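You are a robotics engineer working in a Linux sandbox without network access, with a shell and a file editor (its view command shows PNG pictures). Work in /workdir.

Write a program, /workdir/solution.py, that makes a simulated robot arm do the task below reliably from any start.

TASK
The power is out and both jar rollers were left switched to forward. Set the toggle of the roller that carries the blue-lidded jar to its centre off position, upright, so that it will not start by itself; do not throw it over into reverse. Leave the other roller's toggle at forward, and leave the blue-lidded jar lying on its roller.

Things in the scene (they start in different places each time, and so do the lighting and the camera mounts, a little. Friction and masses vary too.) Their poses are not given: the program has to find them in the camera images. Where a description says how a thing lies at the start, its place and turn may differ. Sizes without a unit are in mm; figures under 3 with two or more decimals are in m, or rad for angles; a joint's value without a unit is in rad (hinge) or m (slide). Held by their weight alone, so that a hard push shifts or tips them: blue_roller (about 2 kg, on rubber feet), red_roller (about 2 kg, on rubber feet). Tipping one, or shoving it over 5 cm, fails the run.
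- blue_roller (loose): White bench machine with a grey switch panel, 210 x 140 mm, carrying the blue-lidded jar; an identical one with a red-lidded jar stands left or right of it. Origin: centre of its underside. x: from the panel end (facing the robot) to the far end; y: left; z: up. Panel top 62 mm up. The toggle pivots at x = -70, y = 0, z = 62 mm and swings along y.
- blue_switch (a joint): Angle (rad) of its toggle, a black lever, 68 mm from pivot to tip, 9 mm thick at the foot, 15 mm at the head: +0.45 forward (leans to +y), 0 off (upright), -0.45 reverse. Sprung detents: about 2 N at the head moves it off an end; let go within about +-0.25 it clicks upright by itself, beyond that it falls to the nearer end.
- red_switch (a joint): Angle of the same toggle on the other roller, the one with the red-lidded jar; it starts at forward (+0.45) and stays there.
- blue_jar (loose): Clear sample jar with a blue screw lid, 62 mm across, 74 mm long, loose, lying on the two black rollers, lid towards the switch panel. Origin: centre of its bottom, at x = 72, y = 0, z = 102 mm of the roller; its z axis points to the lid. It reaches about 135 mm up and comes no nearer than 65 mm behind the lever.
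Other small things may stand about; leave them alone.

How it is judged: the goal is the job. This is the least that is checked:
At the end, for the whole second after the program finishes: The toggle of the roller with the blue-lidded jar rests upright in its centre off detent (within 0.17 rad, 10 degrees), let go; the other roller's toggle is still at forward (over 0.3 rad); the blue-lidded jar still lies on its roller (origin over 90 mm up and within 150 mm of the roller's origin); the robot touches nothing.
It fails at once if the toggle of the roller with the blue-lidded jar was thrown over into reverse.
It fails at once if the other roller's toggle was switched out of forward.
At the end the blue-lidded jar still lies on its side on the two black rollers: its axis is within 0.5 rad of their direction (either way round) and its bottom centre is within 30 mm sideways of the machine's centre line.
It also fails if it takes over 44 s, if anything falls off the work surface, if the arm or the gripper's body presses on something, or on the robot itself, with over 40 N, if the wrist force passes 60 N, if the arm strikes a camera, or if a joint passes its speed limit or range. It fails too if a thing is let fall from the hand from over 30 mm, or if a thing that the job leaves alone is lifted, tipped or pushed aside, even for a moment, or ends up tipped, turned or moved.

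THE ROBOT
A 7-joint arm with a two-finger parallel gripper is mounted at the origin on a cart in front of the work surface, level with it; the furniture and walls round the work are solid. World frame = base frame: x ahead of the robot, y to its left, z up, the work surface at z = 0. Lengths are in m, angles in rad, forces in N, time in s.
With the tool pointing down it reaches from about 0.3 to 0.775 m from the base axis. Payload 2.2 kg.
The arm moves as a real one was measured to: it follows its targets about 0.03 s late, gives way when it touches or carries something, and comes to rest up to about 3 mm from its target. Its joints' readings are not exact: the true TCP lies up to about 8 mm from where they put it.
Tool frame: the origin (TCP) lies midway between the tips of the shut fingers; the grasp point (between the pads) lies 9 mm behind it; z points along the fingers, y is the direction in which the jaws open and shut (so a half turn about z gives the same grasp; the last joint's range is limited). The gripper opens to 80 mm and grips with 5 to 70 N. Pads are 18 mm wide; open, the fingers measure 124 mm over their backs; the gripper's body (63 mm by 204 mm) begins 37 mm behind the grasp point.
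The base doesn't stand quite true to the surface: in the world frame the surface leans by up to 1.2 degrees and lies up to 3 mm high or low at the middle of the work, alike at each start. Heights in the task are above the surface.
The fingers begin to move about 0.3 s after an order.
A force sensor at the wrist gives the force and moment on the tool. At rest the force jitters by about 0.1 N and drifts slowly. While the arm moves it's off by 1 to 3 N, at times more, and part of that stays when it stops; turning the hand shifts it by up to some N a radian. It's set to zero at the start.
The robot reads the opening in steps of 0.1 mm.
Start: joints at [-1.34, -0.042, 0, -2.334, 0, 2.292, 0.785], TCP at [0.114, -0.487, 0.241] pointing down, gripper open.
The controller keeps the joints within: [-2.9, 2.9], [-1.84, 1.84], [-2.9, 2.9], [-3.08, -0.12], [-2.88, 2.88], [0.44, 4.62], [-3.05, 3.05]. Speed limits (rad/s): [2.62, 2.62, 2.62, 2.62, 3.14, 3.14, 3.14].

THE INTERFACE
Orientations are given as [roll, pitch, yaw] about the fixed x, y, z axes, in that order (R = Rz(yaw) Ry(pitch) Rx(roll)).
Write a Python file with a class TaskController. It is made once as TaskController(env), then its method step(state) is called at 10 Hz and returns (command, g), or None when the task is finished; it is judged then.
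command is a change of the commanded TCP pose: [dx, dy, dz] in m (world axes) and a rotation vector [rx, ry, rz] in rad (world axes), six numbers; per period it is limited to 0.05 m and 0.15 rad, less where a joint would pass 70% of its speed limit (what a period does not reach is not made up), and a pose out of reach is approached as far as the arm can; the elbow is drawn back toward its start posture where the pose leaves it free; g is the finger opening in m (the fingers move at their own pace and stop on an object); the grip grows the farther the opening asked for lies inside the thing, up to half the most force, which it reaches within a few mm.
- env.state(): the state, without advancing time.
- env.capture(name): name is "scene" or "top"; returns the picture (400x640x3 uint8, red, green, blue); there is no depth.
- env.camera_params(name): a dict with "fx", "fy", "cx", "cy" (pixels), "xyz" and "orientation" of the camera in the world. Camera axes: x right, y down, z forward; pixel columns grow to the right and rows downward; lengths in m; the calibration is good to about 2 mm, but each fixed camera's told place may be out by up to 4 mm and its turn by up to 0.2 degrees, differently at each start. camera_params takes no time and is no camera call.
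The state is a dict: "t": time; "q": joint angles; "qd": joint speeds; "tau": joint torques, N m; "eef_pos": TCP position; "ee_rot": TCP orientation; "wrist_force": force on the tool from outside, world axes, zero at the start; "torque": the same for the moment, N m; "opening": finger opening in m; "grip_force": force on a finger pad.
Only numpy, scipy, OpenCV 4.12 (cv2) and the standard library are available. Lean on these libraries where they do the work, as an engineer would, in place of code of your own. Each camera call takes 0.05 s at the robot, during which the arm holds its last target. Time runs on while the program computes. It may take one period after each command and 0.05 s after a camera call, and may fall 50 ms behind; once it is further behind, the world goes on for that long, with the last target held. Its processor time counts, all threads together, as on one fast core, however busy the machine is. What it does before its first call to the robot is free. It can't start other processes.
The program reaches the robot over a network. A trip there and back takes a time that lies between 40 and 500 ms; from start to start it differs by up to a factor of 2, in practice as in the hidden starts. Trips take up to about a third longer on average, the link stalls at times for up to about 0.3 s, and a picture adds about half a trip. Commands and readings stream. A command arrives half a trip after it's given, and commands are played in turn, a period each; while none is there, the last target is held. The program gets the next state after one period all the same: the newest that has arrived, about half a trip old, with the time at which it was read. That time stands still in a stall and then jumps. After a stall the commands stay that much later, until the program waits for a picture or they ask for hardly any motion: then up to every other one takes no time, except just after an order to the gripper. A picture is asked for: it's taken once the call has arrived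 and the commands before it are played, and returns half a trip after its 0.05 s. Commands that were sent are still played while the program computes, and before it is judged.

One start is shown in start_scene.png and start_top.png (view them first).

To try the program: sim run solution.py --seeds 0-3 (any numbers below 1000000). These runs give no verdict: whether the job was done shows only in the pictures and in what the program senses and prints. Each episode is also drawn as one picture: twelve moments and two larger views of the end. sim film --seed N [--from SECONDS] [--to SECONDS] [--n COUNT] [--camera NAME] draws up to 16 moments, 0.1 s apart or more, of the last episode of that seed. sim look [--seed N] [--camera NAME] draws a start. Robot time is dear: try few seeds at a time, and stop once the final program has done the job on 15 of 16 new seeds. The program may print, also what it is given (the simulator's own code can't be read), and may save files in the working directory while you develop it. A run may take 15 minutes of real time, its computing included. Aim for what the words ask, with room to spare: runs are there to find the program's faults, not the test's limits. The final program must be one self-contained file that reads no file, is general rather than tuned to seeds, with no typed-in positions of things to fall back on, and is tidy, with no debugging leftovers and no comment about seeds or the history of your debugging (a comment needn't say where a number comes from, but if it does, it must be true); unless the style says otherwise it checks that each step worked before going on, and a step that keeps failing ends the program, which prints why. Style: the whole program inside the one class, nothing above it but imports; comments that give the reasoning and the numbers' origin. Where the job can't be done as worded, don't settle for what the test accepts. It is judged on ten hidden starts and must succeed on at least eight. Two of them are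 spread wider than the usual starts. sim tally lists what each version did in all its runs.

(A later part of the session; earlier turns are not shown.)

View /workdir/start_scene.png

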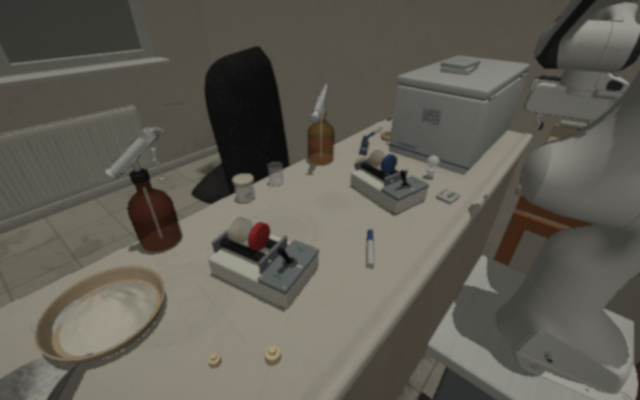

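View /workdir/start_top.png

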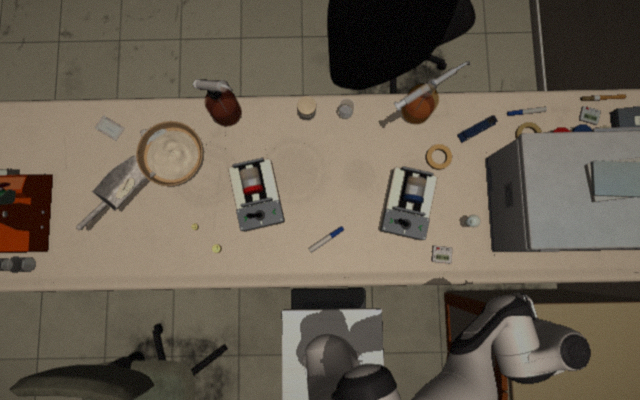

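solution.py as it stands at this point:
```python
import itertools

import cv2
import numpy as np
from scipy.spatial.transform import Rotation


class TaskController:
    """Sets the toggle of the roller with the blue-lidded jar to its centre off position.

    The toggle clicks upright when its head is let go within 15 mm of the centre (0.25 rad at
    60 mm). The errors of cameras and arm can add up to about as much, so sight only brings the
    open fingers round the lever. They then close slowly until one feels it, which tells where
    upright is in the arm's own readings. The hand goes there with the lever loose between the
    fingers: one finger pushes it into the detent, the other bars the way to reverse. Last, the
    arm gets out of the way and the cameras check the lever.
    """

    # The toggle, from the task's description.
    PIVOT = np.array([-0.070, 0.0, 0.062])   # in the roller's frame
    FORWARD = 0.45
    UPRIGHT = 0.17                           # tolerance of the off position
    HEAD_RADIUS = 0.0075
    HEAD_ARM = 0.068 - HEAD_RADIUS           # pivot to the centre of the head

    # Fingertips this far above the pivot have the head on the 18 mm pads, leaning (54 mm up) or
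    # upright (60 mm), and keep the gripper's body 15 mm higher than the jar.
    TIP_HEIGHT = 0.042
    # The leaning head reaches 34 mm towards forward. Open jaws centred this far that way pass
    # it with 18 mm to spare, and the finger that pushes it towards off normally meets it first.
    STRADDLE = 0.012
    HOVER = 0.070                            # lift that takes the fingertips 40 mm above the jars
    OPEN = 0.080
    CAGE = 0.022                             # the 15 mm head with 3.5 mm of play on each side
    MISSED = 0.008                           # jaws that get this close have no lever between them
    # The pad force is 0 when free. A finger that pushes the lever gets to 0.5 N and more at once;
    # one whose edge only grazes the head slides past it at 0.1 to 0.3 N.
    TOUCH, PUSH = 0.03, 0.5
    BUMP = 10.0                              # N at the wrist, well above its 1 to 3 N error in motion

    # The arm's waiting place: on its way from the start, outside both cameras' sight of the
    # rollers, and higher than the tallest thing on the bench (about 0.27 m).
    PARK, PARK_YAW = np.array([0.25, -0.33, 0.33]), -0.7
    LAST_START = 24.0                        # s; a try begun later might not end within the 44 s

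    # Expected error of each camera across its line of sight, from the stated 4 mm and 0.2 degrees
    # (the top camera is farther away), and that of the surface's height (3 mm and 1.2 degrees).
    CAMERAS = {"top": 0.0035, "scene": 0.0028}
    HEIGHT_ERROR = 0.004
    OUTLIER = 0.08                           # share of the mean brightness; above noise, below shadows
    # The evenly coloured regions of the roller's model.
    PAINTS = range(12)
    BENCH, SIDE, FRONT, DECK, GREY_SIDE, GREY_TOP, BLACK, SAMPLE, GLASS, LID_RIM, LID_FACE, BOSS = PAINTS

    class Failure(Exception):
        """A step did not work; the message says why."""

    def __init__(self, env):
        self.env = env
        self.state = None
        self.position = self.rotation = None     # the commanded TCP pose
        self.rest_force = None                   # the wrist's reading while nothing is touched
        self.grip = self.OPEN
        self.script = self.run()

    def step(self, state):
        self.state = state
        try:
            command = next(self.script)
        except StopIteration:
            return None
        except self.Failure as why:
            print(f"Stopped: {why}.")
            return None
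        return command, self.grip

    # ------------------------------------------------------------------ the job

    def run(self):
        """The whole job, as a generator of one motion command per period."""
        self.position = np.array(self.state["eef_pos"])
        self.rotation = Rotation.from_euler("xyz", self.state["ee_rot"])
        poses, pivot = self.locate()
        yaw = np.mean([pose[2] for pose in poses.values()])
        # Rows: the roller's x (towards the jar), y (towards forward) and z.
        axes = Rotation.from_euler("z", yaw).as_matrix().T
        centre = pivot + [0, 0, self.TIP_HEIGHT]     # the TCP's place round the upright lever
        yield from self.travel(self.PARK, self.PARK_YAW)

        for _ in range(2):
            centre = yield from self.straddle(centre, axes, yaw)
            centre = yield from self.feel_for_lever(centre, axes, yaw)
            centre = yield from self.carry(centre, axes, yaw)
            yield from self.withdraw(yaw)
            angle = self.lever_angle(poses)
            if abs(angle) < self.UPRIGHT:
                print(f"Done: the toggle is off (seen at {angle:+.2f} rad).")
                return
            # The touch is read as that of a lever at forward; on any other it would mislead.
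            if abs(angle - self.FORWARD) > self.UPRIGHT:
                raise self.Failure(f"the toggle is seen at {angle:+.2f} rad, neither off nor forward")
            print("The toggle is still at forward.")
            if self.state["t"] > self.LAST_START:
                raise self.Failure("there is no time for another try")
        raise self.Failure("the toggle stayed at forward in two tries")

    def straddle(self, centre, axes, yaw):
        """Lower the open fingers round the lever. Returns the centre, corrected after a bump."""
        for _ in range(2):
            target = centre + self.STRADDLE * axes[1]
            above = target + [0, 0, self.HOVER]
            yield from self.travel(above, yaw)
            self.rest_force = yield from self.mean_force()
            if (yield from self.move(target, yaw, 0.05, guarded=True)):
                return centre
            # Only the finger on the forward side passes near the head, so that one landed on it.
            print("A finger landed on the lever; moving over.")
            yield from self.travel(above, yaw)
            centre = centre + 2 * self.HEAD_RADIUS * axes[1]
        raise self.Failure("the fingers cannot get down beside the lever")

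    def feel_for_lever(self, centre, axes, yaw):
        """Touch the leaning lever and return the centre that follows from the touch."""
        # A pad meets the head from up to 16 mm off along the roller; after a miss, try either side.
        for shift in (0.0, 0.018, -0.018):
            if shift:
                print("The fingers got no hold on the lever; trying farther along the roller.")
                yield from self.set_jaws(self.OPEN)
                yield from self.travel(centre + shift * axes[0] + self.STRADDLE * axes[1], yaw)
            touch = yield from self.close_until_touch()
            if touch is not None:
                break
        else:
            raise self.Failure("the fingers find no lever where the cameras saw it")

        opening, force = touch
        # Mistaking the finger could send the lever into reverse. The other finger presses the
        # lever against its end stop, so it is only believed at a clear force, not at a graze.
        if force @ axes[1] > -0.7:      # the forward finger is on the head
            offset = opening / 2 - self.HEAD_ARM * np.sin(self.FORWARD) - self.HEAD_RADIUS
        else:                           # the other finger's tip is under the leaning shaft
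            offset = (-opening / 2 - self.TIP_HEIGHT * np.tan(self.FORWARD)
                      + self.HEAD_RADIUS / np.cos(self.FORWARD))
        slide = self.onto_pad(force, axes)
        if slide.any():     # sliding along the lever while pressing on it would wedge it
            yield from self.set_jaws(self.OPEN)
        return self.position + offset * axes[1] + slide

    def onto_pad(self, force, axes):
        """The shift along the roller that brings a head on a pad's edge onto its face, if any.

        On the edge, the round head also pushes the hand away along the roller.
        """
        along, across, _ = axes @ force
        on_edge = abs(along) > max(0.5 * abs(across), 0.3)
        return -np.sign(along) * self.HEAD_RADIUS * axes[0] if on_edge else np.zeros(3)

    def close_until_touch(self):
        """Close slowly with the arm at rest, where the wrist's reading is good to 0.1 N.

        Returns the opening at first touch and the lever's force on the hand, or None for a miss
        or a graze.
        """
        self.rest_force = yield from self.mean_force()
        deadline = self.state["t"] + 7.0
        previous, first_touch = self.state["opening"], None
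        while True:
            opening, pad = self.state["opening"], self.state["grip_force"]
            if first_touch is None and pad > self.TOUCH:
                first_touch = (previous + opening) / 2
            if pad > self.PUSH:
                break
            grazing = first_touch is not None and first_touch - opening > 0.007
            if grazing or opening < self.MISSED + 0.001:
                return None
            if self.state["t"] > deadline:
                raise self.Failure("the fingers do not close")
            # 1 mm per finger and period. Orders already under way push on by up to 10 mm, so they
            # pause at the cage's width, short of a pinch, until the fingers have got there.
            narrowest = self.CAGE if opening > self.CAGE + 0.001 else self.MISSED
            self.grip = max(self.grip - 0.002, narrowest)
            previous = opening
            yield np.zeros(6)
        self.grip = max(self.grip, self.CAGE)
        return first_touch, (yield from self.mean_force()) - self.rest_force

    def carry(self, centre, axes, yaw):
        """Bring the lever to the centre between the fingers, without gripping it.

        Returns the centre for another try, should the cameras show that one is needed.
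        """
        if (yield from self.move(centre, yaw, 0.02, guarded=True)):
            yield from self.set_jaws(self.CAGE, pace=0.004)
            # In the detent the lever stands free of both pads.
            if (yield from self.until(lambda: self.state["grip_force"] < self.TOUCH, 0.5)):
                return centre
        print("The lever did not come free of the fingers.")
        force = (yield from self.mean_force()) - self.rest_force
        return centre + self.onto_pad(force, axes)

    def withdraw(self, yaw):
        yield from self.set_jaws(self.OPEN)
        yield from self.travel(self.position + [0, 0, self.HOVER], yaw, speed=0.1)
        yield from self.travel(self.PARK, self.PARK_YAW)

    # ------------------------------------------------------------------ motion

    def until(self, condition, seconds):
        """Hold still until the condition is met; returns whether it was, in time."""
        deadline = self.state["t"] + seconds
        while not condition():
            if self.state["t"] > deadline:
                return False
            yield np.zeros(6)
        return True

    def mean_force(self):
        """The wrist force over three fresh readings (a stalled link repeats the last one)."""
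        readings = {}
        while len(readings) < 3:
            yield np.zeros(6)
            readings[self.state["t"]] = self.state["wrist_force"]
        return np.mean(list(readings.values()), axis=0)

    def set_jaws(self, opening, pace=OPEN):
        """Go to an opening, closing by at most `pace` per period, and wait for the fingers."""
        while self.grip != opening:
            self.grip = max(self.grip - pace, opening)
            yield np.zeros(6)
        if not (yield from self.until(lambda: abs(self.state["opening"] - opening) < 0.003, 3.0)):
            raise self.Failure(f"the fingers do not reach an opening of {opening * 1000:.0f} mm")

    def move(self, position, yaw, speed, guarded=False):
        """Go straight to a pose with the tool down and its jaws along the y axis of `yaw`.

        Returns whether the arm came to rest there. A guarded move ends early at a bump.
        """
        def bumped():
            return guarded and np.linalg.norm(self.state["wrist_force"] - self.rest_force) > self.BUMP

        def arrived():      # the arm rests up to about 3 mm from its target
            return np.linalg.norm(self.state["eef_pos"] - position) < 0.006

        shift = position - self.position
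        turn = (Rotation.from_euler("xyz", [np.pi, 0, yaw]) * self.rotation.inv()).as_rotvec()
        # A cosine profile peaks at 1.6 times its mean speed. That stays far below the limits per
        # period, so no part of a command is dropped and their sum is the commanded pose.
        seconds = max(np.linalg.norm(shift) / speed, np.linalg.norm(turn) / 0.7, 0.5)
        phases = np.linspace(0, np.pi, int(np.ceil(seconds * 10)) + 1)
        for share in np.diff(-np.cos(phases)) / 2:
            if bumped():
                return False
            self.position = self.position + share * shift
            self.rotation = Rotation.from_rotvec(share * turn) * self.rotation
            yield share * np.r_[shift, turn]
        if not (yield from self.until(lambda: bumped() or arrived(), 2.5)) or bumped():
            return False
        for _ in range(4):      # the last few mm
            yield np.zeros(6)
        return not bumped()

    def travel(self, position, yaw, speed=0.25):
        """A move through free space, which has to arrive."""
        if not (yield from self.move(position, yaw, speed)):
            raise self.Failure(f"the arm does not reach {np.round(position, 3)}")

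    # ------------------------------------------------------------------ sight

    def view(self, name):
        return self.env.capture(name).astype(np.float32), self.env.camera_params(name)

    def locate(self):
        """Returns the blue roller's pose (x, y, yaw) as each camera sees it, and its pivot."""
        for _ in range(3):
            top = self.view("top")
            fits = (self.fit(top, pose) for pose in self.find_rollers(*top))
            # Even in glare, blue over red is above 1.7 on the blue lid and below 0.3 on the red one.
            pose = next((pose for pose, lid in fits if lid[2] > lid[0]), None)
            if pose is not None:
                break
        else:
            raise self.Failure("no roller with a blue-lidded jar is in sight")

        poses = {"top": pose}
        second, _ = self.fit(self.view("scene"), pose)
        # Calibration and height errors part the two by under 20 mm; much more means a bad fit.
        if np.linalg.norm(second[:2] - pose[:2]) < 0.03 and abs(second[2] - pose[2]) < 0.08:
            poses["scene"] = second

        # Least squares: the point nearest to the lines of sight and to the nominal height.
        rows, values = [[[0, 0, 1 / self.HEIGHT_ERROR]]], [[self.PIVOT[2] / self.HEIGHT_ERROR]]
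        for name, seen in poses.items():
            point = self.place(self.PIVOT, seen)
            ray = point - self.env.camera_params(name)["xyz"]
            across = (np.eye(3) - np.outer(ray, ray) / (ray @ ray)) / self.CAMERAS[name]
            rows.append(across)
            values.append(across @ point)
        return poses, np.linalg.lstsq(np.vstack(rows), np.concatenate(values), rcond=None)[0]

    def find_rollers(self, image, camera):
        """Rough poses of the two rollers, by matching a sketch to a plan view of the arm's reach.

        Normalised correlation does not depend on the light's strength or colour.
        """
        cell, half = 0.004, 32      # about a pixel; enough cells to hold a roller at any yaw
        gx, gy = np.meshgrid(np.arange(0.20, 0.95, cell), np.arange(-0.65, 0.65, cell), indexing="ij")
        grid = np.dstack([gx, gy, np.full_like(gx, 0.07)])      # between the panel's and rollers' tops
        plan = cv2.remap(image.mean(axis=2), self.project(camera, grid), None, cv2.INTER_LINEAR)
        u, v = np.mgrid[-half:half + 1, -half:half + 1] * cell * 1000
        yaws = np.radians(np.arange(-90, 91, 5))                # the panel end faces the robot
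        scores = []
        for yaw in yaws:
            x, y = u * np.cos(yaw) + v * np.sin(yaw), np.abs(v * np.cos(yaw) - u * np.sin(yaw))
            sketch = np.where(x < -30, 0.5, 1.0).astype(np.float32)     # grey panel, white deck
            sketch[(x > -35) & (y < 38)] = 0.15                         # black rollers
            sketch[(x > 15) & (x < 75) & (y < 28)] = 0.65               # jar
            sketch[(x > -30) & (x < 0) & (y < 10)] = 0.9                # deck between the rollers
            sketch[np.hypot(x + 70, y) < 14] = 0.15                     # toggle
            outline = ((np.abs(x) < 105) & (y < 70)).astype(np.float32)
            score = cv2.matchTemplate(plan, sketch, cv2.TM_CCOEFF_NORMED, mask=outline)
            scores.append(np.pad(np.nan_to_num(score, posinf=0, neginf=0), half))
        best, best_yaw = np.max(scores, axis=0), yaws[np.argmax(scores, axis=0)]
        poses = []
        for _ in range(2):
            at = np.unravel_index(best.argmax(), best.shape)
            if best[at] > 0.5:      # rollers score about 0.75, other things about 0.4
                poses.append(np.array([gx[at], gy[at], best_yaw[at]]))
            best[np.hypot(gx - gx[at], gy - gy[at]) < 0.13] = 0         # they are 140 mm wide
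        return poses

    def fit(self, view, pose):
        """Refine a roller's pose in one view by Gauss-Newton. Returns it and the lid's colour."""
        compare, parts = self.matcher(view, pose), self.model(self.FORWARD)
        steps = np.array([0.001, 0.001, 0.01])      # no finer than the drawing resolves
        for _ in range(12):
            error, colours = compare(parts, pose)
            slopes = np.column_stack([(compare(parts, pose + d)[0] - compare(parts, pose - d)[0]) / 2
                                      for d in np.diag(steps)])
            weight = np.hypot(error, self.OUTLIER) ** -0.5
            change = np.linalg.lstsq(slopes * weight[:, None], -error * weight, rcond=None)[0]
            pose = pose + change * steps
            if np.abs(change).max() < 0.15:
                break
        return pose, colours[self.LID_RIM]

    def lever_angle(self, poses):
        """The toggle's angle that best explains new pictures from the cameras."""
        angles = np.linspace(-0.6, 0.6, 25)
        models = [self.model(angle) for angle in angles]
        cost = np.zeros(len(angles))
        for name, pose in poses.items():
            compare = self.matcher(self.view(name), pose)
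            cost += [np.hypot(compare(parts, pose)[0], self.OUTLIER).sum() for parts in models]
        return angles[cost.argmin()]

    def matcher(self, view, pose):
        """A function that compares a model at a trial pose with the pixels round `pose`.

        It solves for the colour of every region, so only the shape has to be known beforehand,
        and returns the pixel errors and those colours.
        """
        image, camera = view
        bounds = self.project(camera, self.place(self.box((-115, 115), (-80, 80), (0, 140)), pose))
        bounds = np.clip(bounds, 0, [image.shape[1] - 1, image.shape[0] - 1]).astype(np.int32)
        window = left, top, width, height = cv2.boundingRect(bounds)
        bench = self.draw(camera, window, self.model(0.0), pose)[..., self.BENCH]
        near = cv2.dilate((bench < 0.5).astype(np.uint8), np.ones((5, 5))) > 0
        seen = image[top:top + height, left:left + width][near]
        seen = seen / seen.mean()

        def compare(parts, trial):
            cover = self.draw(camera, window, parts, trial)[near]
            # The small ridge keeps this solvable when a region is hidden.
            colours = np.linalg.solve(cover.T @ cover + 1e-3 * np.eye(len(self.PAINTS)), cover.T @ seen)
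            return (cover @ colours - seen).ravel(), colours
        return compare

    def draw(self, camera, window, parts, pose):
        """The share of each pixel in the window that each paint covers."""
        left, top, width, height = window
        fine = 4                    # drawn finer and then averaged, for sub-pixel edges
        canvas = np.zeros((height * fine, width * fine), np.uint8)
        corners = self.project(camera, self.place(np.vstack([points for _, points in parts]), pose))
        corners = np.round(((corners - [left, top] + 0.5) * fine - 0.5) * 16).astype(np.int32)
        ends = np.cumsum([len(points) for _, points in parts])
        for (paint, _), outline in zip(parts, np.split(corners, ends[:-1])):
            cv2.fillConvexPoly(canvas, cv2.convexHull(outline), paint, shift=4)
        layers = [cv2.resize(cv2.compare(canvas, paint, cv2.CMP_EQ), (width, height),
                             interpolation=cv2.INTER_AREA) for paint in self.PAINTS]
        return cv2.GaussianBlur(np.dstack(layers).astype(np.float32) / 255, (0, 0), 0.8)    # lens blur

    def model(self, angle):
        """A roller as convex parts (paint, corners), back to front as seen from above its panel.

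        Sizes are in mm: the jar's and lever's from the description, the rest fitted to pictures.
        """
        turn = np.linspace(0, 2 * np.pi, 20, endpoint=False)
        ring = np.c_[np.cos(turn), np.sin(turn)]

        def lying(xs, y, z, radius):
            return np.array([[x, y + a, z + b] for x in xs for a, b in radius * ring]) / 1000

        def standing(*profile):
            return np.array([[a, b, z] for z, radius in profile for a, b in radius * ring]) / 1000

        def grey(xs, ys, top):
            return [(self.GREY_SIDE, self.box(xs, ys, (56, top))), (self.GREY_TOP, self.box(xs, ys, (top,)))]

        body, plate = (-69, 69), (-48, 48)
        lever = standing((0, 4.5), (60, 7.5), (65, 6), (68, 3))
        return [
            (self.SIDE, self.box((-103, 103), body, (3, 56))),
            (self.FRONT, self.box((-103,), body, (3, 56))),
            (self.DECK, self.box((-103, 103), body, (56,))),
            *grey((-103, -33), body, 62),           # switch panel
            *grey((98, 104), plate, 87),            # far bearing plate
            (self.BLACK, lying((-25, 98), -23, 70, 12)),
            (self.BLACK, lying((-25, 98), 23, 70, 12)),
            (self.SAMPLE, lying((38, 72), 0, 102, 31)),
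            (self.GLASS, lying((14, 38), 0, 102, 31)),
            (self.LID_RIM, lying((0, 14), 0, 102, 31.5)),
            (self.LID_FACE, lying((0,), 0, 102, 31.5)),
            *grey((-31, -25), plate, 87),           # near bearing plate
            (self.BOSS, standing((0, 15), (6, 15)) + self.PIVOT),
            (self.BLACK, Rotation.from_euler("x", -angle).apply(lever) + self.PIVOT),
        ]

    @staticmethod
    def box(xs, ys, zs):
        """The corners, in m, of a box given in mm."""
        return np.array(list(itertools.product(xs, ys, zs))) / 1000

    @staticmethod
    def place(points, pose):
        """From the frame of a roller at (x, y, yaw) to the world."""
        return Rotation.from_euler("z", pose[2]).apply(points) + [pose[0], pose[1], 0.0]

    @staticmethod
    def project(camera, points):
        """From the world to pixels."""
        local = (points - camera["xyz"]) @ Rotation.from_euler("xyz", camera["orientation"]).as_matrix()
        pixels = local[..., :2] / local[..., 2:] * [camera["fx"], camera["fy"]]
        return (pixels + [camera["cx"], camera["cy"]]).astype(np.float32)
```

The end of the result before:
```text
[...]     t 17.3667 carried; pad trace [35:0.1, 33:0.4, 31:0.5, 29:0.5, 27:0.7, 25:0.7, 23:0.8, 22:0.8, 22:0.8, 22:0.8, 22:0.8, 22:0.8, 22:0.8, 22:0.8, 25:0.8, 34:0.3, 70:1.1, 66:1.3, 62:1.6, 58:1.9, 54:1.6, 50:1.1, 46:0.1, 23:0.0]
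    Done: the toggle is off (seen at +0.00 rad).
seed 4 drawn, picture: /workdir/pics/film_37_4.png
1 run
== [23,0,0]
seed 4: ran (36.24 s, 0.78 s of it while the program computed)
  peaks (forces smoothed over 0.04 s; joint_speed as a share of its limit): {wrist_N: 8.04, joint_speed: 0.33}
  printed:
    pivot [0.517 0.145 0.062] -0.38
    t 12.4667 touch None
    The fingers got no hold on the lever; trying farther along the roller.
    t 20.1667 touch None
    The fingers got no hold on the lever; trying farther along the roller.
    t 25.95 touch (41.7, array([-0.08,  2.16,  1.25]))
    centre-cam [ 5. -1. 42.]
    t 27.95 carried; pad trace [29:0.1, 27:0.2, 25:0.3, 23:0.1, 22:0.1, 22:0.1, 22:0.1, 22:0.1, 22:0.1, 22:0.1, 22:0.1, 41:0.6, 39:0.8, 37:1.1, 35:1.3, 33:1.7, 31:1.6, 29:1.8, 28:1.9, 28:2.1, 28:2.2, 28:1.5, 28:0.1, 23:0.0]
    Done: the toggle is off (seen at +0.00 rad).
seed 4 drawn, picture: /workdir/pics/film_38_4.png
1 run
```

```bash
cd /workdir; python3 - <<'E'
s=open('solution.py').read()
a="and higher than the tallest thing on the bench (about 0.27 m)."
assert a in s
s=s.replace(a,"and higher than the big box it passes (about 0.27 m, judged from pictures).")
open('solution.py','w').write(s)
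E
sim run solution.py --seeds 100-107
```

```text
seed 100: ran (21.87 s, 0.81 s of it while the program computed)
  peaks (forces smoothed over 0.04 s; joint_speed as a share of its limit): {'wrist_N': 5.49, 'joint_speed': 0.34}
  printed:
    Done: the toggle is off (seen at +0.00 rad).
seed 101: ran (21.56 s, 0.7 s of it while the program computed)
  peaks (forces smoothed over 0.04 s; joint_speed as a share of its limit): {'wrist_N': 5.41, 'joint_speed': 0.32}
  printed:
    Done: the toggle is off (seen at +0.00 rad).
seed 102: ran (19.82 s, 0.9 s of it while the program computed)
  peaks (forces smoothed over 0.04 s; joint_speed as a share of its limit): {'wrist_N': 6.8, 'joint_speed': 0.37}
  printed:
    Done: the toggle is off (seen at +0.00 rad).
seed 103: ran (22.04 s, 0.72 s of it while the program computed)
  peaks (forces smoothed over 0.04 s; joint_speed as a share of its limit): {'wrist_N': 6.0, 'joint_speed': 0.37}
  printed:
    Done: the toggle is off (seen at +0.00 rad).
seed 104: ran (20.71 s, 0.69 s of it while the program computed)
  peaks (forces smoothed over 0.04 s; joint_speed as a share of its limit): {'wrist_N': 5.21, 'joint_speed': 0.29}
  printed:
    Done: the toggle is off (seen at +0.00 rad).
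seed 105: ran (20.19 s, 0.78 s of it while the program computed)
  peaks (forces smoothed over 0.04 s; joint_speed as a share of its limit): {'wrist_N': 5.91, 'joint_speed': 0.29}
  printed:
    Done: the toggle is off (seen at +0.00 rad).
seed 106: ran (23.23 s, 0.66 s of it while the program computed)
  peaks (forces smoothed over 0.04 s; joint_speed as a share of its limit): {'wrist_N': 7.38, 'joint_speed': 0.36}
  printed:
    Done: the toggle is off (seen at +0.05 rad).
seed 107: ran (19.65 s, 0.83 s of it while the program computed)
  peaks (forces smoothed over 0.04 s; joint_speed as a share of its limit): {'wrist_N': 4.8, 'joint_speed': 0.28}
  printed:
    Done: the toggle is off (seen at +0.05 rad).
seed 100 drawn, picture: /workdir/pics/film_46_100.png
seed 101 drawn, picture: /workdir/pics/film_46_101.png
seed 102 drawn, picture: /workdir/pics/film_46_102.png
seed 103 drawn, picture: /workdir/pics/film_46_103.png
seed 104 drawn, picture: /workdir/pics/film_46_104.png
seed 105 drawn, picture: /workdir/pics/film_46_105.png
seed 106 drawn, picture: /workdir/pics/film_46_106.png
seed 107 drawn, picture: /workdir/pics/film_46_107.png
8 run
```

```bash
cd /workdir; sim run solution.py --seeds 108-115 | grep -v drawn; python3 - <<'E'
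import cv2,glob,numpy as np
for k,r in enumerate((range(100,108),range(108,116))):
    T=[]
    for s in r:
        im=cv2.imread(glob.glob(f'pics/film_*_{s}.png')[0])
        t=np.hstack([im[790:990,150:470],im[810:1010,730:1050]]);t=cv2.resize(t,None,fx=1.5,fy=1.5,interpolation=cv2.INTER_CUBIC)
        cv2.putText(t,str(s),(5,25),0,.8,(0,255,255),2);T.append(t)
    cv2.imwrite(f'end{k}.png',np.vstack([np.hstack(T[i:i+2]) for i in range(0,8,2)]))
E
```

View /workdir/end0.png

View /workdir/end1.png

```text
seed 108: ran (19.58 s, 0.72 s of it while the program computed)
  peaks (forces smoothed over 0.04 s; joint_speed as a share of its limit): {'wrist_N': 2.71, 'joint_speed': 0.28}
  printed:
    Done: the toggle is off (seen at +0.00 rad).
seed 109: ran (17.23 s, 0.77 s of it while the program computed)
  peaks (forces smoothed over 0.04 s; joint_speed as a share of its limit): {'wrist_N': 2.76, 'joint_speed': 0.31}
  printed:
    Done: the toggle is off (seen at +0.00 rad).
seed 110: ran (17.92 s, 0.52 s of it while the program computed)
  peaks (forces smoothed over 0.04 s; joint_speed as a share of its limit): {'wrist_N': 5.76, 'joint_speed': 0.26}
  printed:
    Done: the toggle is off (seen at +0.10 rad).
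seed 111: ran (20.54 s, 0.77 s of it while the program computed)
  peaks (forces smoothed over 0.04 s; joint_speed as a share of its limit): {'wrist_N': 4.02, 'joint_speed': 0.28}
  printed:
    Done: the toggle is off (seen at +0.00 rad).
seed 112: ran (21.1 s, 0.69 s of it while the program computed)
  peaks (forces smoothed over 0.04 s; joint_speed as a share of its limit): {'wrist_N': 5.27, 'joint_speed': 0.34}
  printed:
    Done: the toggle is off (seen at +0.00 rad).
seed 113: ran (20.4 s, 0.69 s of it while the program computed)
  peaks (forces smoothed over 0.04 s; joint_speed as a share of its limit): {'wrist_N': 5.87, 'joint_speed': 0.27}
  printed:
    Done: the toggle is off (seen at +0.00 rad).
seed 114: ran (19.4 s, 0.58 s of it while the program computed)
  peaks (forces smoothed over 0.04 s; joint_speed as a share of its limit): {'wrist_N': 2.87, 'joint_speed': 0.31}
  printed:
    Done: the toggle is off (seen at +0.00 rad).
seed 115: ran (18.07 s, 0.62 s of it while the program computed)
  peaks (forces smoothed over 0.04 s; joint_speed as a share of its limit): {'wrist_N': 5.3, 'joint_speed': 0.26}
  printed:
    Done: the toggle is off (seen at +0.00 rad).
8 run
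```

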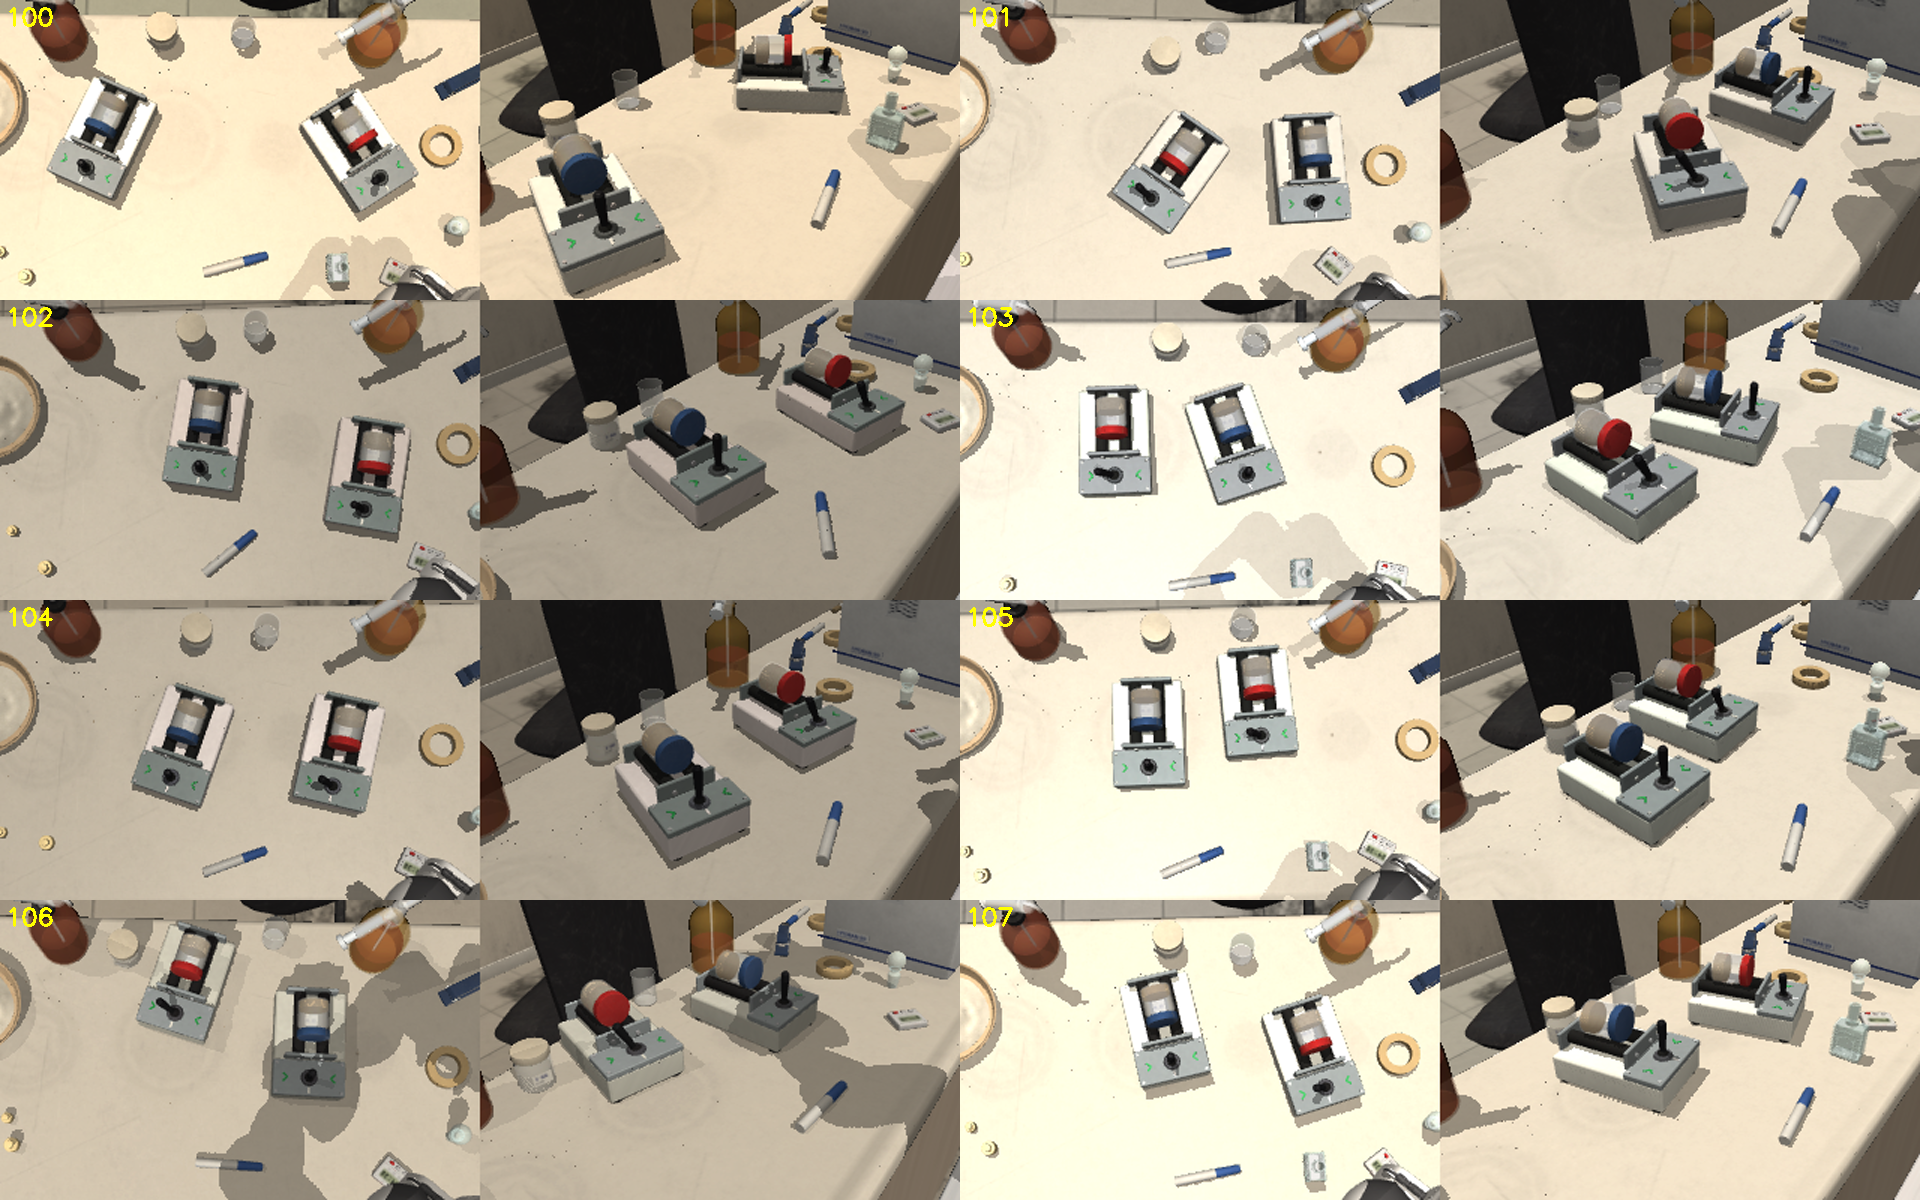

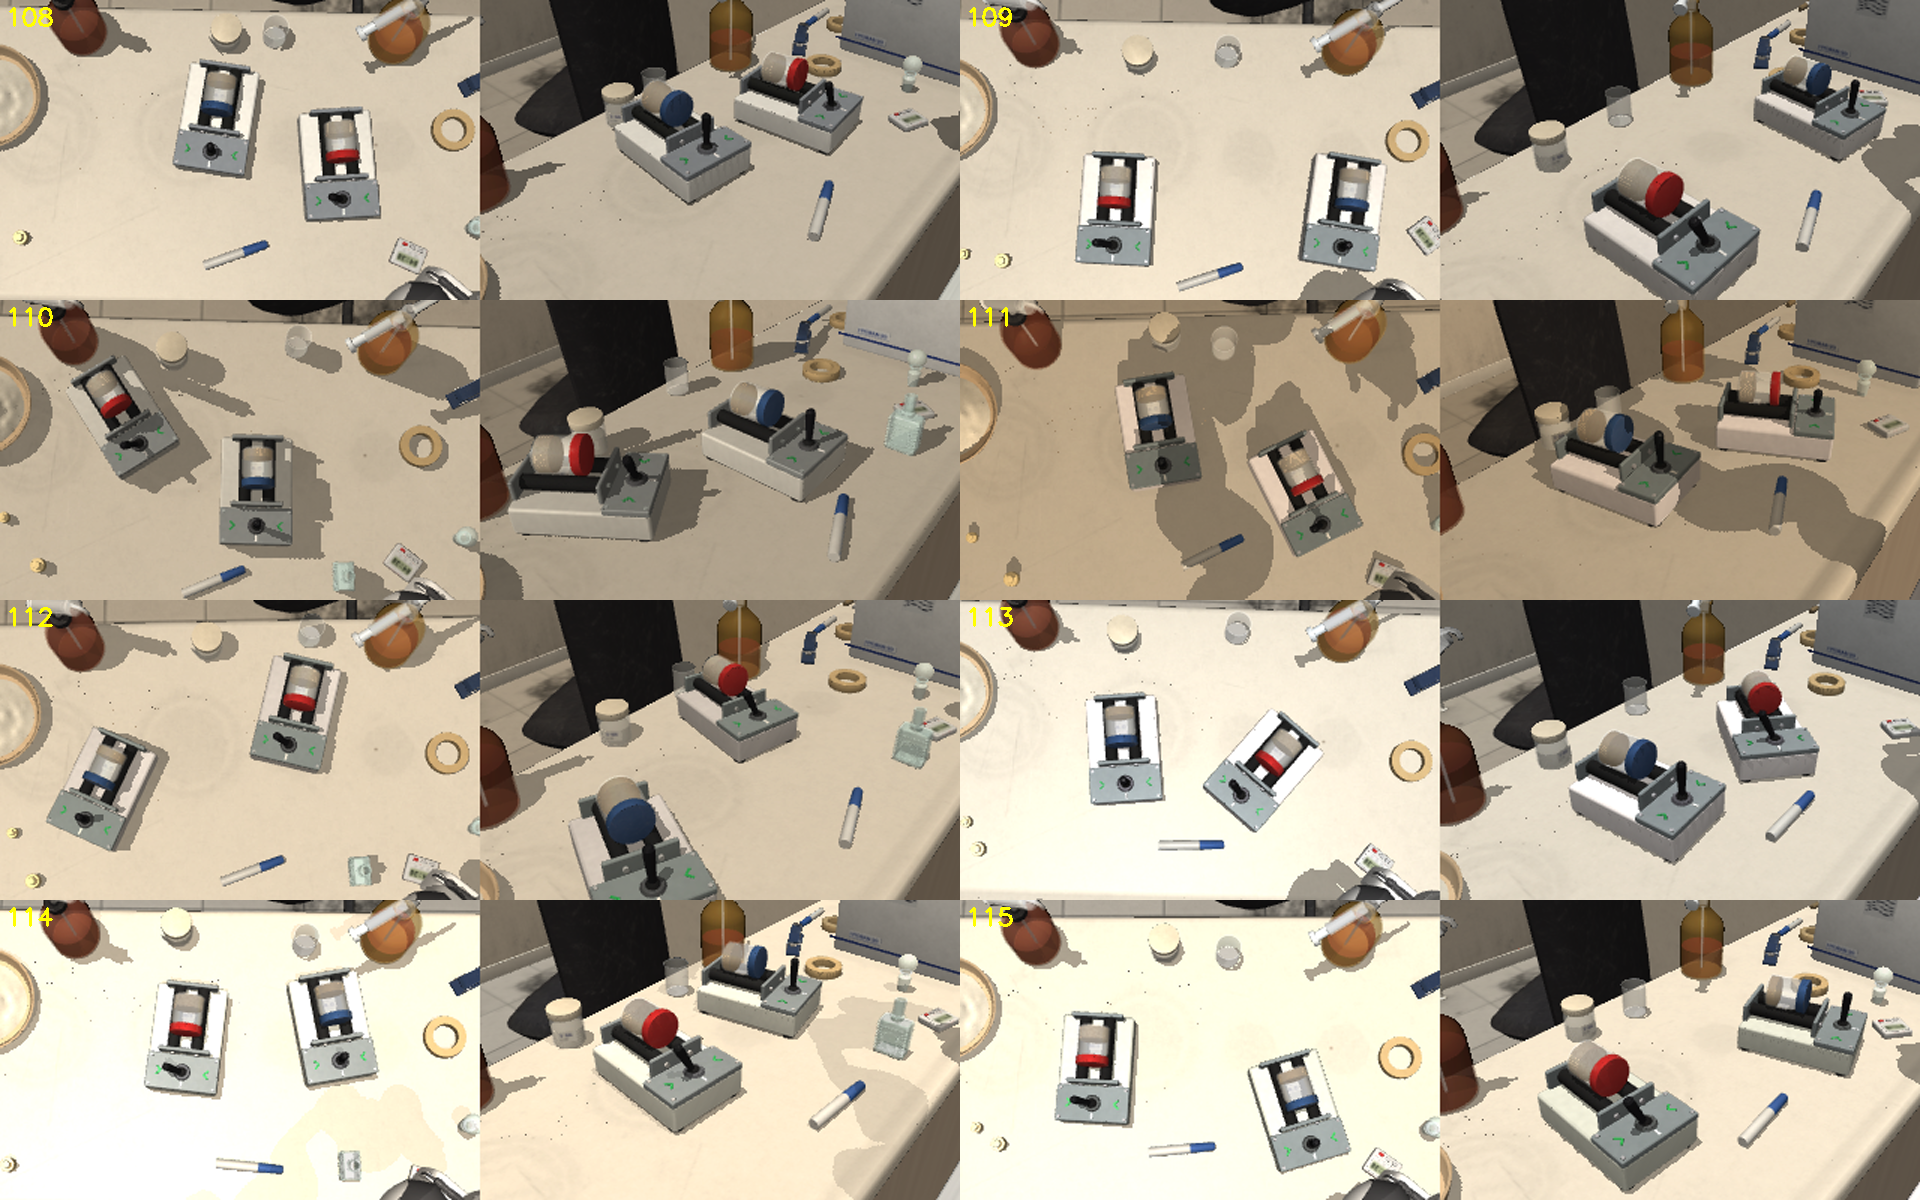

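```bash
cd /workdir; sim tally | tail -40; cp pics/film_*_110.png f110.png; sed -n 1,215p solution.py
```

View /workdir/pics/film_46_103.png

```text
versions 1-11: 27 runs
version 12, dev2.py: 1 runs, on seeds 4; peak wrist force 7 N, highest fall 0 mm, largest shift of a thing to be left alone 0 mm
version 13, dev3.py: 1 runs, on seeds 4; peak wrist force 7 N, highest fall 0 mm, largest shift of a thing to be left alone 0 mm
version 14, dev4.py: 1 runs, on seeds 4; peak wrist force 7 N, highest fall 0 mm, largest shift of a thing to be left alone 0 mm
version 15, dev5.py: 1 runs, on seeds 4; peak wrist force 7 N, highest fall 0 mm, largest shift of a thing to be left alone 0 mm
version 16, dev1.py: 1 runs, on seeds 4; peak wrist force 7 N, highest fall 0 mm, largest shift of a thing to be left alone 0 mm
version 17, dev2.py: 1 runs, on seeds 4; peak wrist force 8 N, highest fall 0 mm, largest shift of a thing to be left alone 0 mm
version 18, dev3.py: 1 runs, on seeds 4; peak wrist force 8 N, highest fall 0 mm, largest shift of a thing to be left alone 0 mm
version 19, dev4.py: 1 runs, on seeds 4; peak wrist force 8 N, highest fall 0 mm, largest shift of a thing to be left alone 0 mm
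version 20, dev1.py: 1 runs, on seeds 4; peak wrist force 8 N, highest fall 0 mm, largest shift of a thing to be left alone 0 mm
version 21, dev2.py: 1 runs, on seeds 4; peak wrist force 8 N, highest fall 0 mm, largest shift of a thing to be left alone 0 mm
version 22, dev3.py: 1 runs, on seeds 4; peak wrist force 8 N, highest fall 0 mm, largest shift of a thing to be left alone 0 mm
version 23, solution.py as it stands: 16 runs, on seeds 100-115; peak wrist force 7 N, highest fall 0 mm, largest shift of a thing to be left alone 0 mm
import itertools

import cv2
import numpy as np
from scipy.spatial.transform import Rotation


class TaskController:
    """Sets the toggle of the roller with the blue-lidded jar to its centre off position.

    The toggle clicks upright when its head is let go within 15 mm of the centre (0.25 rad at
    60 mm). The errors of cameras and arm can add up to about as much, so sight only brings the
    open fingers round the lever. They then close slowly until one feels it, which tells where
    upright is in the arm's own readings. The hand goes there with the lever loose between the
    fingers: one finger pushes it into the detent, the other bars the way to reverse. Last, the
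    arm gets out of the way and the cameras check the lever.
    """

    # The toggle, from the task's description.
    PIVOT = np.array([-0.070, 0.0, 0.062])   # in the roller's frame
    FORWARD = 0.45
    UPRIGHT = 0.17                           # tolerance of the off position
    HEAD_RADIUS = 0.0075
    HEAD_ARM = 0.068 - HEAD_RADIUS           # pivot to the centre of the head

    # Fingertips this far above the pivot have the head on the 18 mm pads, leaning (54 mm up) or
    # upright (60 mm), and keep the gripper's body 15 mm higher than the jar.
    TIP_HEIGHT = 0.042
    # The leaning head reaches 34 mm towards forward. Open jaws centred this far that way pass
    # it with 18 mm to spare, and the finger that pushes it towards off normally meets it first.
    STRADDLE = 0.012
    HOVER = 0.070                            # lift that takes the fingertips 40 mm above the jars
    OPEN = 0.080
    CAGE = 0.022                             # the 15 mm head with 3.5 mm of play on each side
    MISSED = 0.008                           # jaws that get this close have no lever between them
    # The pad force is 0 when free. A finger that pushes the lever gets to 0.5 N and more at once;
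    # one whose edge only grazes the head slides past it at 0.1 to 0.3 N.
    TOUCH, PUSH = 0.03, 0.5
    BUMP = 10.0                              # N at the wrist, well above its 1 to 3 N error in motion

    # The arm's waiting place: on its way from the start, outside both cameras' sight of the
    # rollers, and higher than the big box it passes (about 0.27 m, judged from pictures).
    PARK, PARK_YAW = np.array([0.25, -0.33, 0.33]), -0.7
    LAST_START = 24.0                        # s; a try begun later might not end within the 44 s

    # Expected error of each camera across its line of sight, from the stated 4 mm and 0.2 degrees
    # (the top camera is farther away), and that of the surface's height (3 mm and 1.2 degrees).
    CAMERAS = {"top": 0.0035, "scene": 0.0028}
    HEIGHT_ERROR = 0.004
    OUTLIER = 0.08                           # share of the mean brightness; above noise, below shadows
    # The evenly coloured regions of the roller's model.
    PAINTS = range(12)
    BENCH, SIDE, FRONT, DECK, GREY_SIDE, GREY_TOP, BLACK, SAMPLE, GLASS, LID_RIM, LID_FACE, BOSS = PAINTS

    class Failure(Exception):
        """A step did not work; the message says why."""

    def __init__(self, env):
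        self.env = env
        self.state = None
        self.position = self.rotation = None     # the commanded TCP pose
        self.rest_force = None                   # the wrist's reading while nothing is touched
        self.grip = self.OPEN
        self.script = self.run()

    def step(self, state):
        self.state = state
        try:
            command = next(self.script)
        except StopIteration:
            return None
        except self.Failure as why:
            print(f"Stopped: {why}.")
            return None
        return command, self.grip

    # ------------------------------------------------------------------ the job

    def run(self):
        """The whole job, as a generator of one motion command per period."""
        self.position = np.array(self.state["eef_pos"])
        self.rotation = Rotation.from_euler("xyz", self.state["ee_rot"])
        poses, pivot = self.locate()
        yaw = np.mean([pose[2] for pose in poses.values()])
        # Rows: the roller's x (towards the jar), y (towards forward) and z.
        axes = Rotation.from_euler("z", yaw).as_matrix().T
        centre = pivot + [0, 0, self.TIP_HEIGHT]     # the TCP's place round the upright lever
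        yield from self.travel(self.PARK, self.PARK_YAW)

        for _ in range(2):
            centre = yield from self.straddle(centre, axes, yaw)
            centre = yield from self.feel_for_lever(centre, axes, yaw)
            centre = yield from self.carry(centre, axes, yaw)
            yield from self.withdraw(yaw)
            angle = self.lever_angle(poses)
            if abs(angle) < self.UPRIGHT:
                print(f"Done: the toggle is off (seen at {angle:+.2f} rad).")
                return
            # The touch is read as that of a lever at forward; on any other it would mislead.
            if abs(angle - self.FORWARD) > self.UPRIGHT:
                raise self.Failure(f"the toggle is seen at {angle:+.2f} rad, neither off nor forward")
            print("The toggle is still at forward.")
            if self.state["t"] > self.LAST_START:
                raise self.Failure("there is no time for another try")
        raise self.Failure("the toggle stayed at forward in two tries")

    def straddle(self, centre, axes, yaw):
        """Lower the open fingers round the lever. Returns the centre, corrected after a bump."""
        for _ in range(2):
            target = centre + self.STRADDLE * axes[1]
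            above = target + [0, 0, self.HOVER]
            yield from self.travel(above, yaw)
            self.rest_force = yield from self.mean_force()
            if (yield from self.move(target, yaw, 0.05, guarded=True)):
                return centre
            # Only the finger on the forward side passes near the head, so that one landed on it.
            print("A finger landed on the lever; moving over.")
            yield from self.travel(above, yaw)
            centre = centre + 2 * self.HEAD_RADIUS * axes[1]
        raise self.Failure("the fingers cannot get down beside the lever")

    def feel_for_lever(self, centre, axes, yaw):
        """Touch the leaning lever and return the centre that follows from the touch."""
        # A pad meets the head from up to 16 mm off along the roller; after a miss, try either side.
        for shift in (0.0, 0.018, -0.018):
            if shift:
                print("The fingers got no hold on the lever; trying farther along the roller.")
                yield from self.set_jaws(self.OPEN)
                yield from self.travel(centre + shift * axes[0] + self.STRADDLE * axes[1], yaw)
            touch = yield from self.close_until_touch()
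            if touch is not None:
                break
        else:
            raise self.Failure("the fingers find no lever where the cameras saw it")

        opening, force = touch
        # Mistaking the finger could send the lever into reverse. The other finger presses the
        # lever against its end stop, so it is only believed at a clear force, not at a graze.
        if force @ axes[1] > -0.7:      # the forward finger is on the head
            offset = opening / 2 - self.HEAD_ARM * np.sin(self.FORWARD) - self.HEAD_RADIUS
        else:                           # the other finger's tip is under the leaning shaft
            offset = (-opening / 2 - self.TIP_HEIGHT * np.tan(self.FORWARD)
                      + self.HEAD_RADIUS / np.cos(self.FORWARD))
        slide = self.onto_pad(force, axes)
        if slide.any():     # sliding along the lever while pressing on it would wedge it
            yield from self.set_jaws(self.OPEN)
        return self.position + offset * axes[1] + slide

    def onto_pad(self, force, axes):
        """The shift along the roller that brings a head on a pad's edge onto its face, if any.

        On the edge, the round head also pushes the hand away along the roller.
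        """
        along, across, _ = axes @ force
        on_edge = abs(along) > max(0.5 * abs(across), 0.3)
        return -np.sign(along) * self.HEAD_RADIUS * axes[0] if on_edge else np.zeros(3)

    def close_until_touch(self):
        """Close slowly with the arm at rest, where the wrist's reading is good to 0.1 N.

        Returns the opening at first touch and the lever's force on the hand, or None for a miss
        or a graze.
        """
        self.rest_force = yield from self.mean_force()
        deadline = self.state["t"] + 7.0
        previous, first_touch = self.state["opening"], None
        while True:
            opening, pad = self.state["opening"], self.state["grip_force"]
            if first_touch is None and pad > self.TOUCH:
                first_touch = (previous + opening) / 2
            if pad > self.PUSH:
                break
            grazing = first_touch is not None and first_touch - opening > 0.007
            if grazing or opening < self.MISSED + 0.001:
                return None
            if self.state["t"] > deadline:
                raise self.Failure("the fingers do not close")
            # 1 mm per finger and period. Orders already under way push on by up to 10 mm, so they
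            # pause at the cage's width, short of a pinch, until the fingers have got there.
            narrowest = self.CAGE if opening > self.CAGE + 0.001 else self.MISSED
            self.grip = max(self.grip - 0.002, narrowest)
            previous = opening
            yield np.zeros(6)
        self.grip = max(self.grip, self.CAGE)
        return first_touch, (yield from self.mean_force()) - self.rest_force

    def carry(self, centre, axes, yaw):
        """Bring the lever to the centre between the fingers, without gripping it.

        Returns the centre for another try, should the cameras show that one is needed.
        """
        if (yield from self.move(centre, yaw, 0.02, guarded=True)):
            yield from self.set_jaws(self.CAGE, pace=0.004)
            # In the detent the lever stands free of both pads.
            if (yield from self.until(lambda: self.state["grip_force"] < self.TOUCH, 0.5)):
                return centre
        print("The lever did not come free of the fingers.")
        force = (yield from self.mean_force()) - self.rest_force
        return centre + self.onto_pad(force, axes)

    def withdraw(self, yaw):
        yield from self.set_jaws(self.OPEN)
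        yield from self.travel(self.position + [0, 0, self.HOVER], yaw, speed=0.1)
        yield from self.travel(self.PARK, self.PARK_YAW)

    # ------------------------------------------------------------------ motion

    def until(self, condition, seconds):
        """Hold still until the condition is met; returns whether it was, in time."""
        deadline = self.state["t"] + seconds
        while not condition():
            if self.state["t"] > deadline:
                return False
            yield np.zeros(6)
        return True
```

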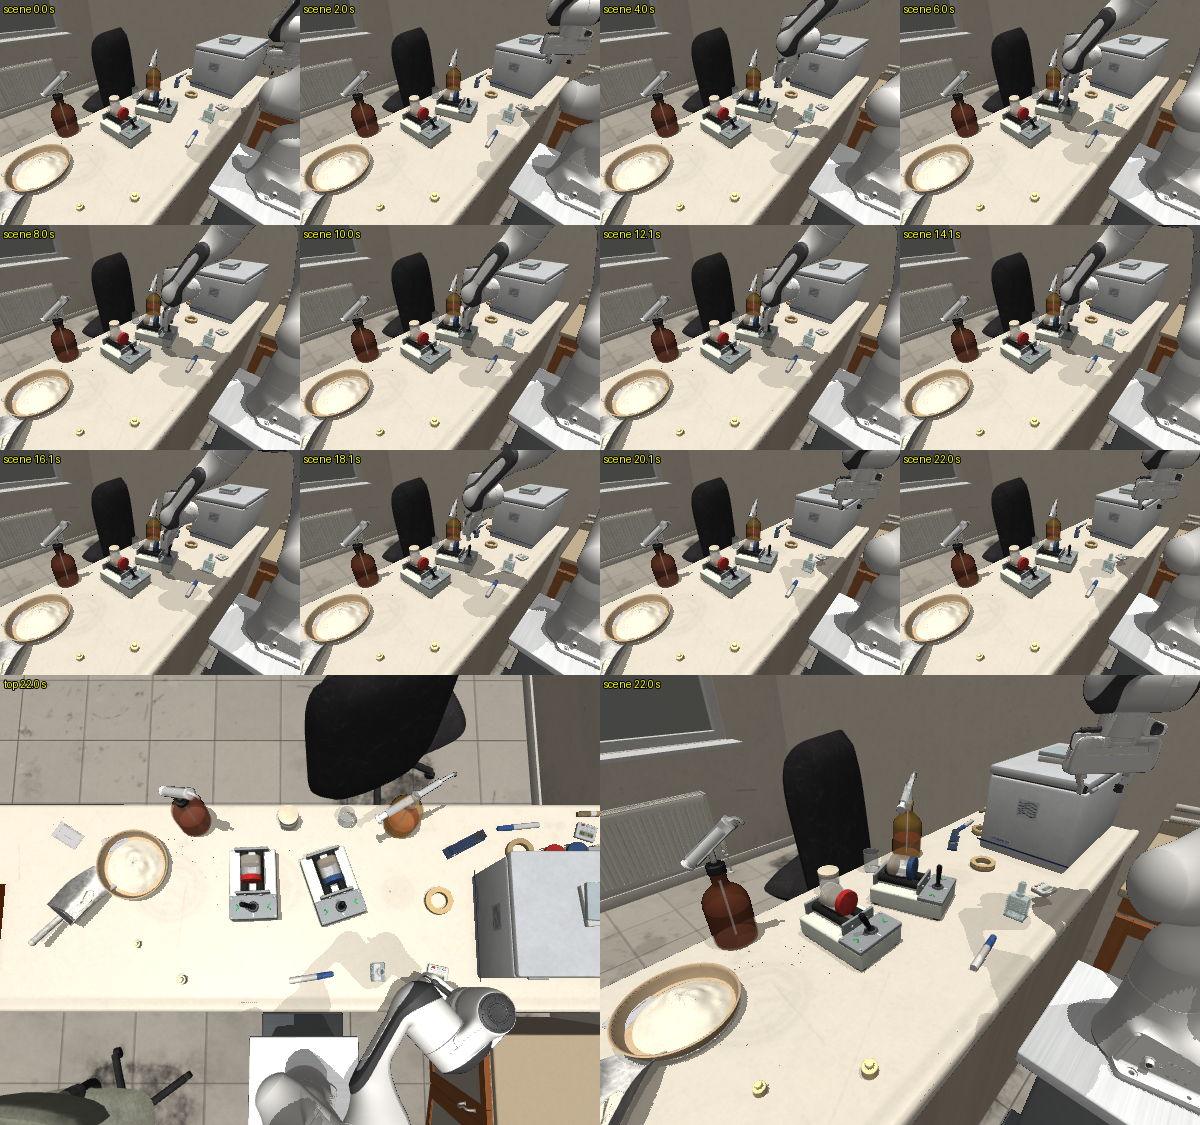

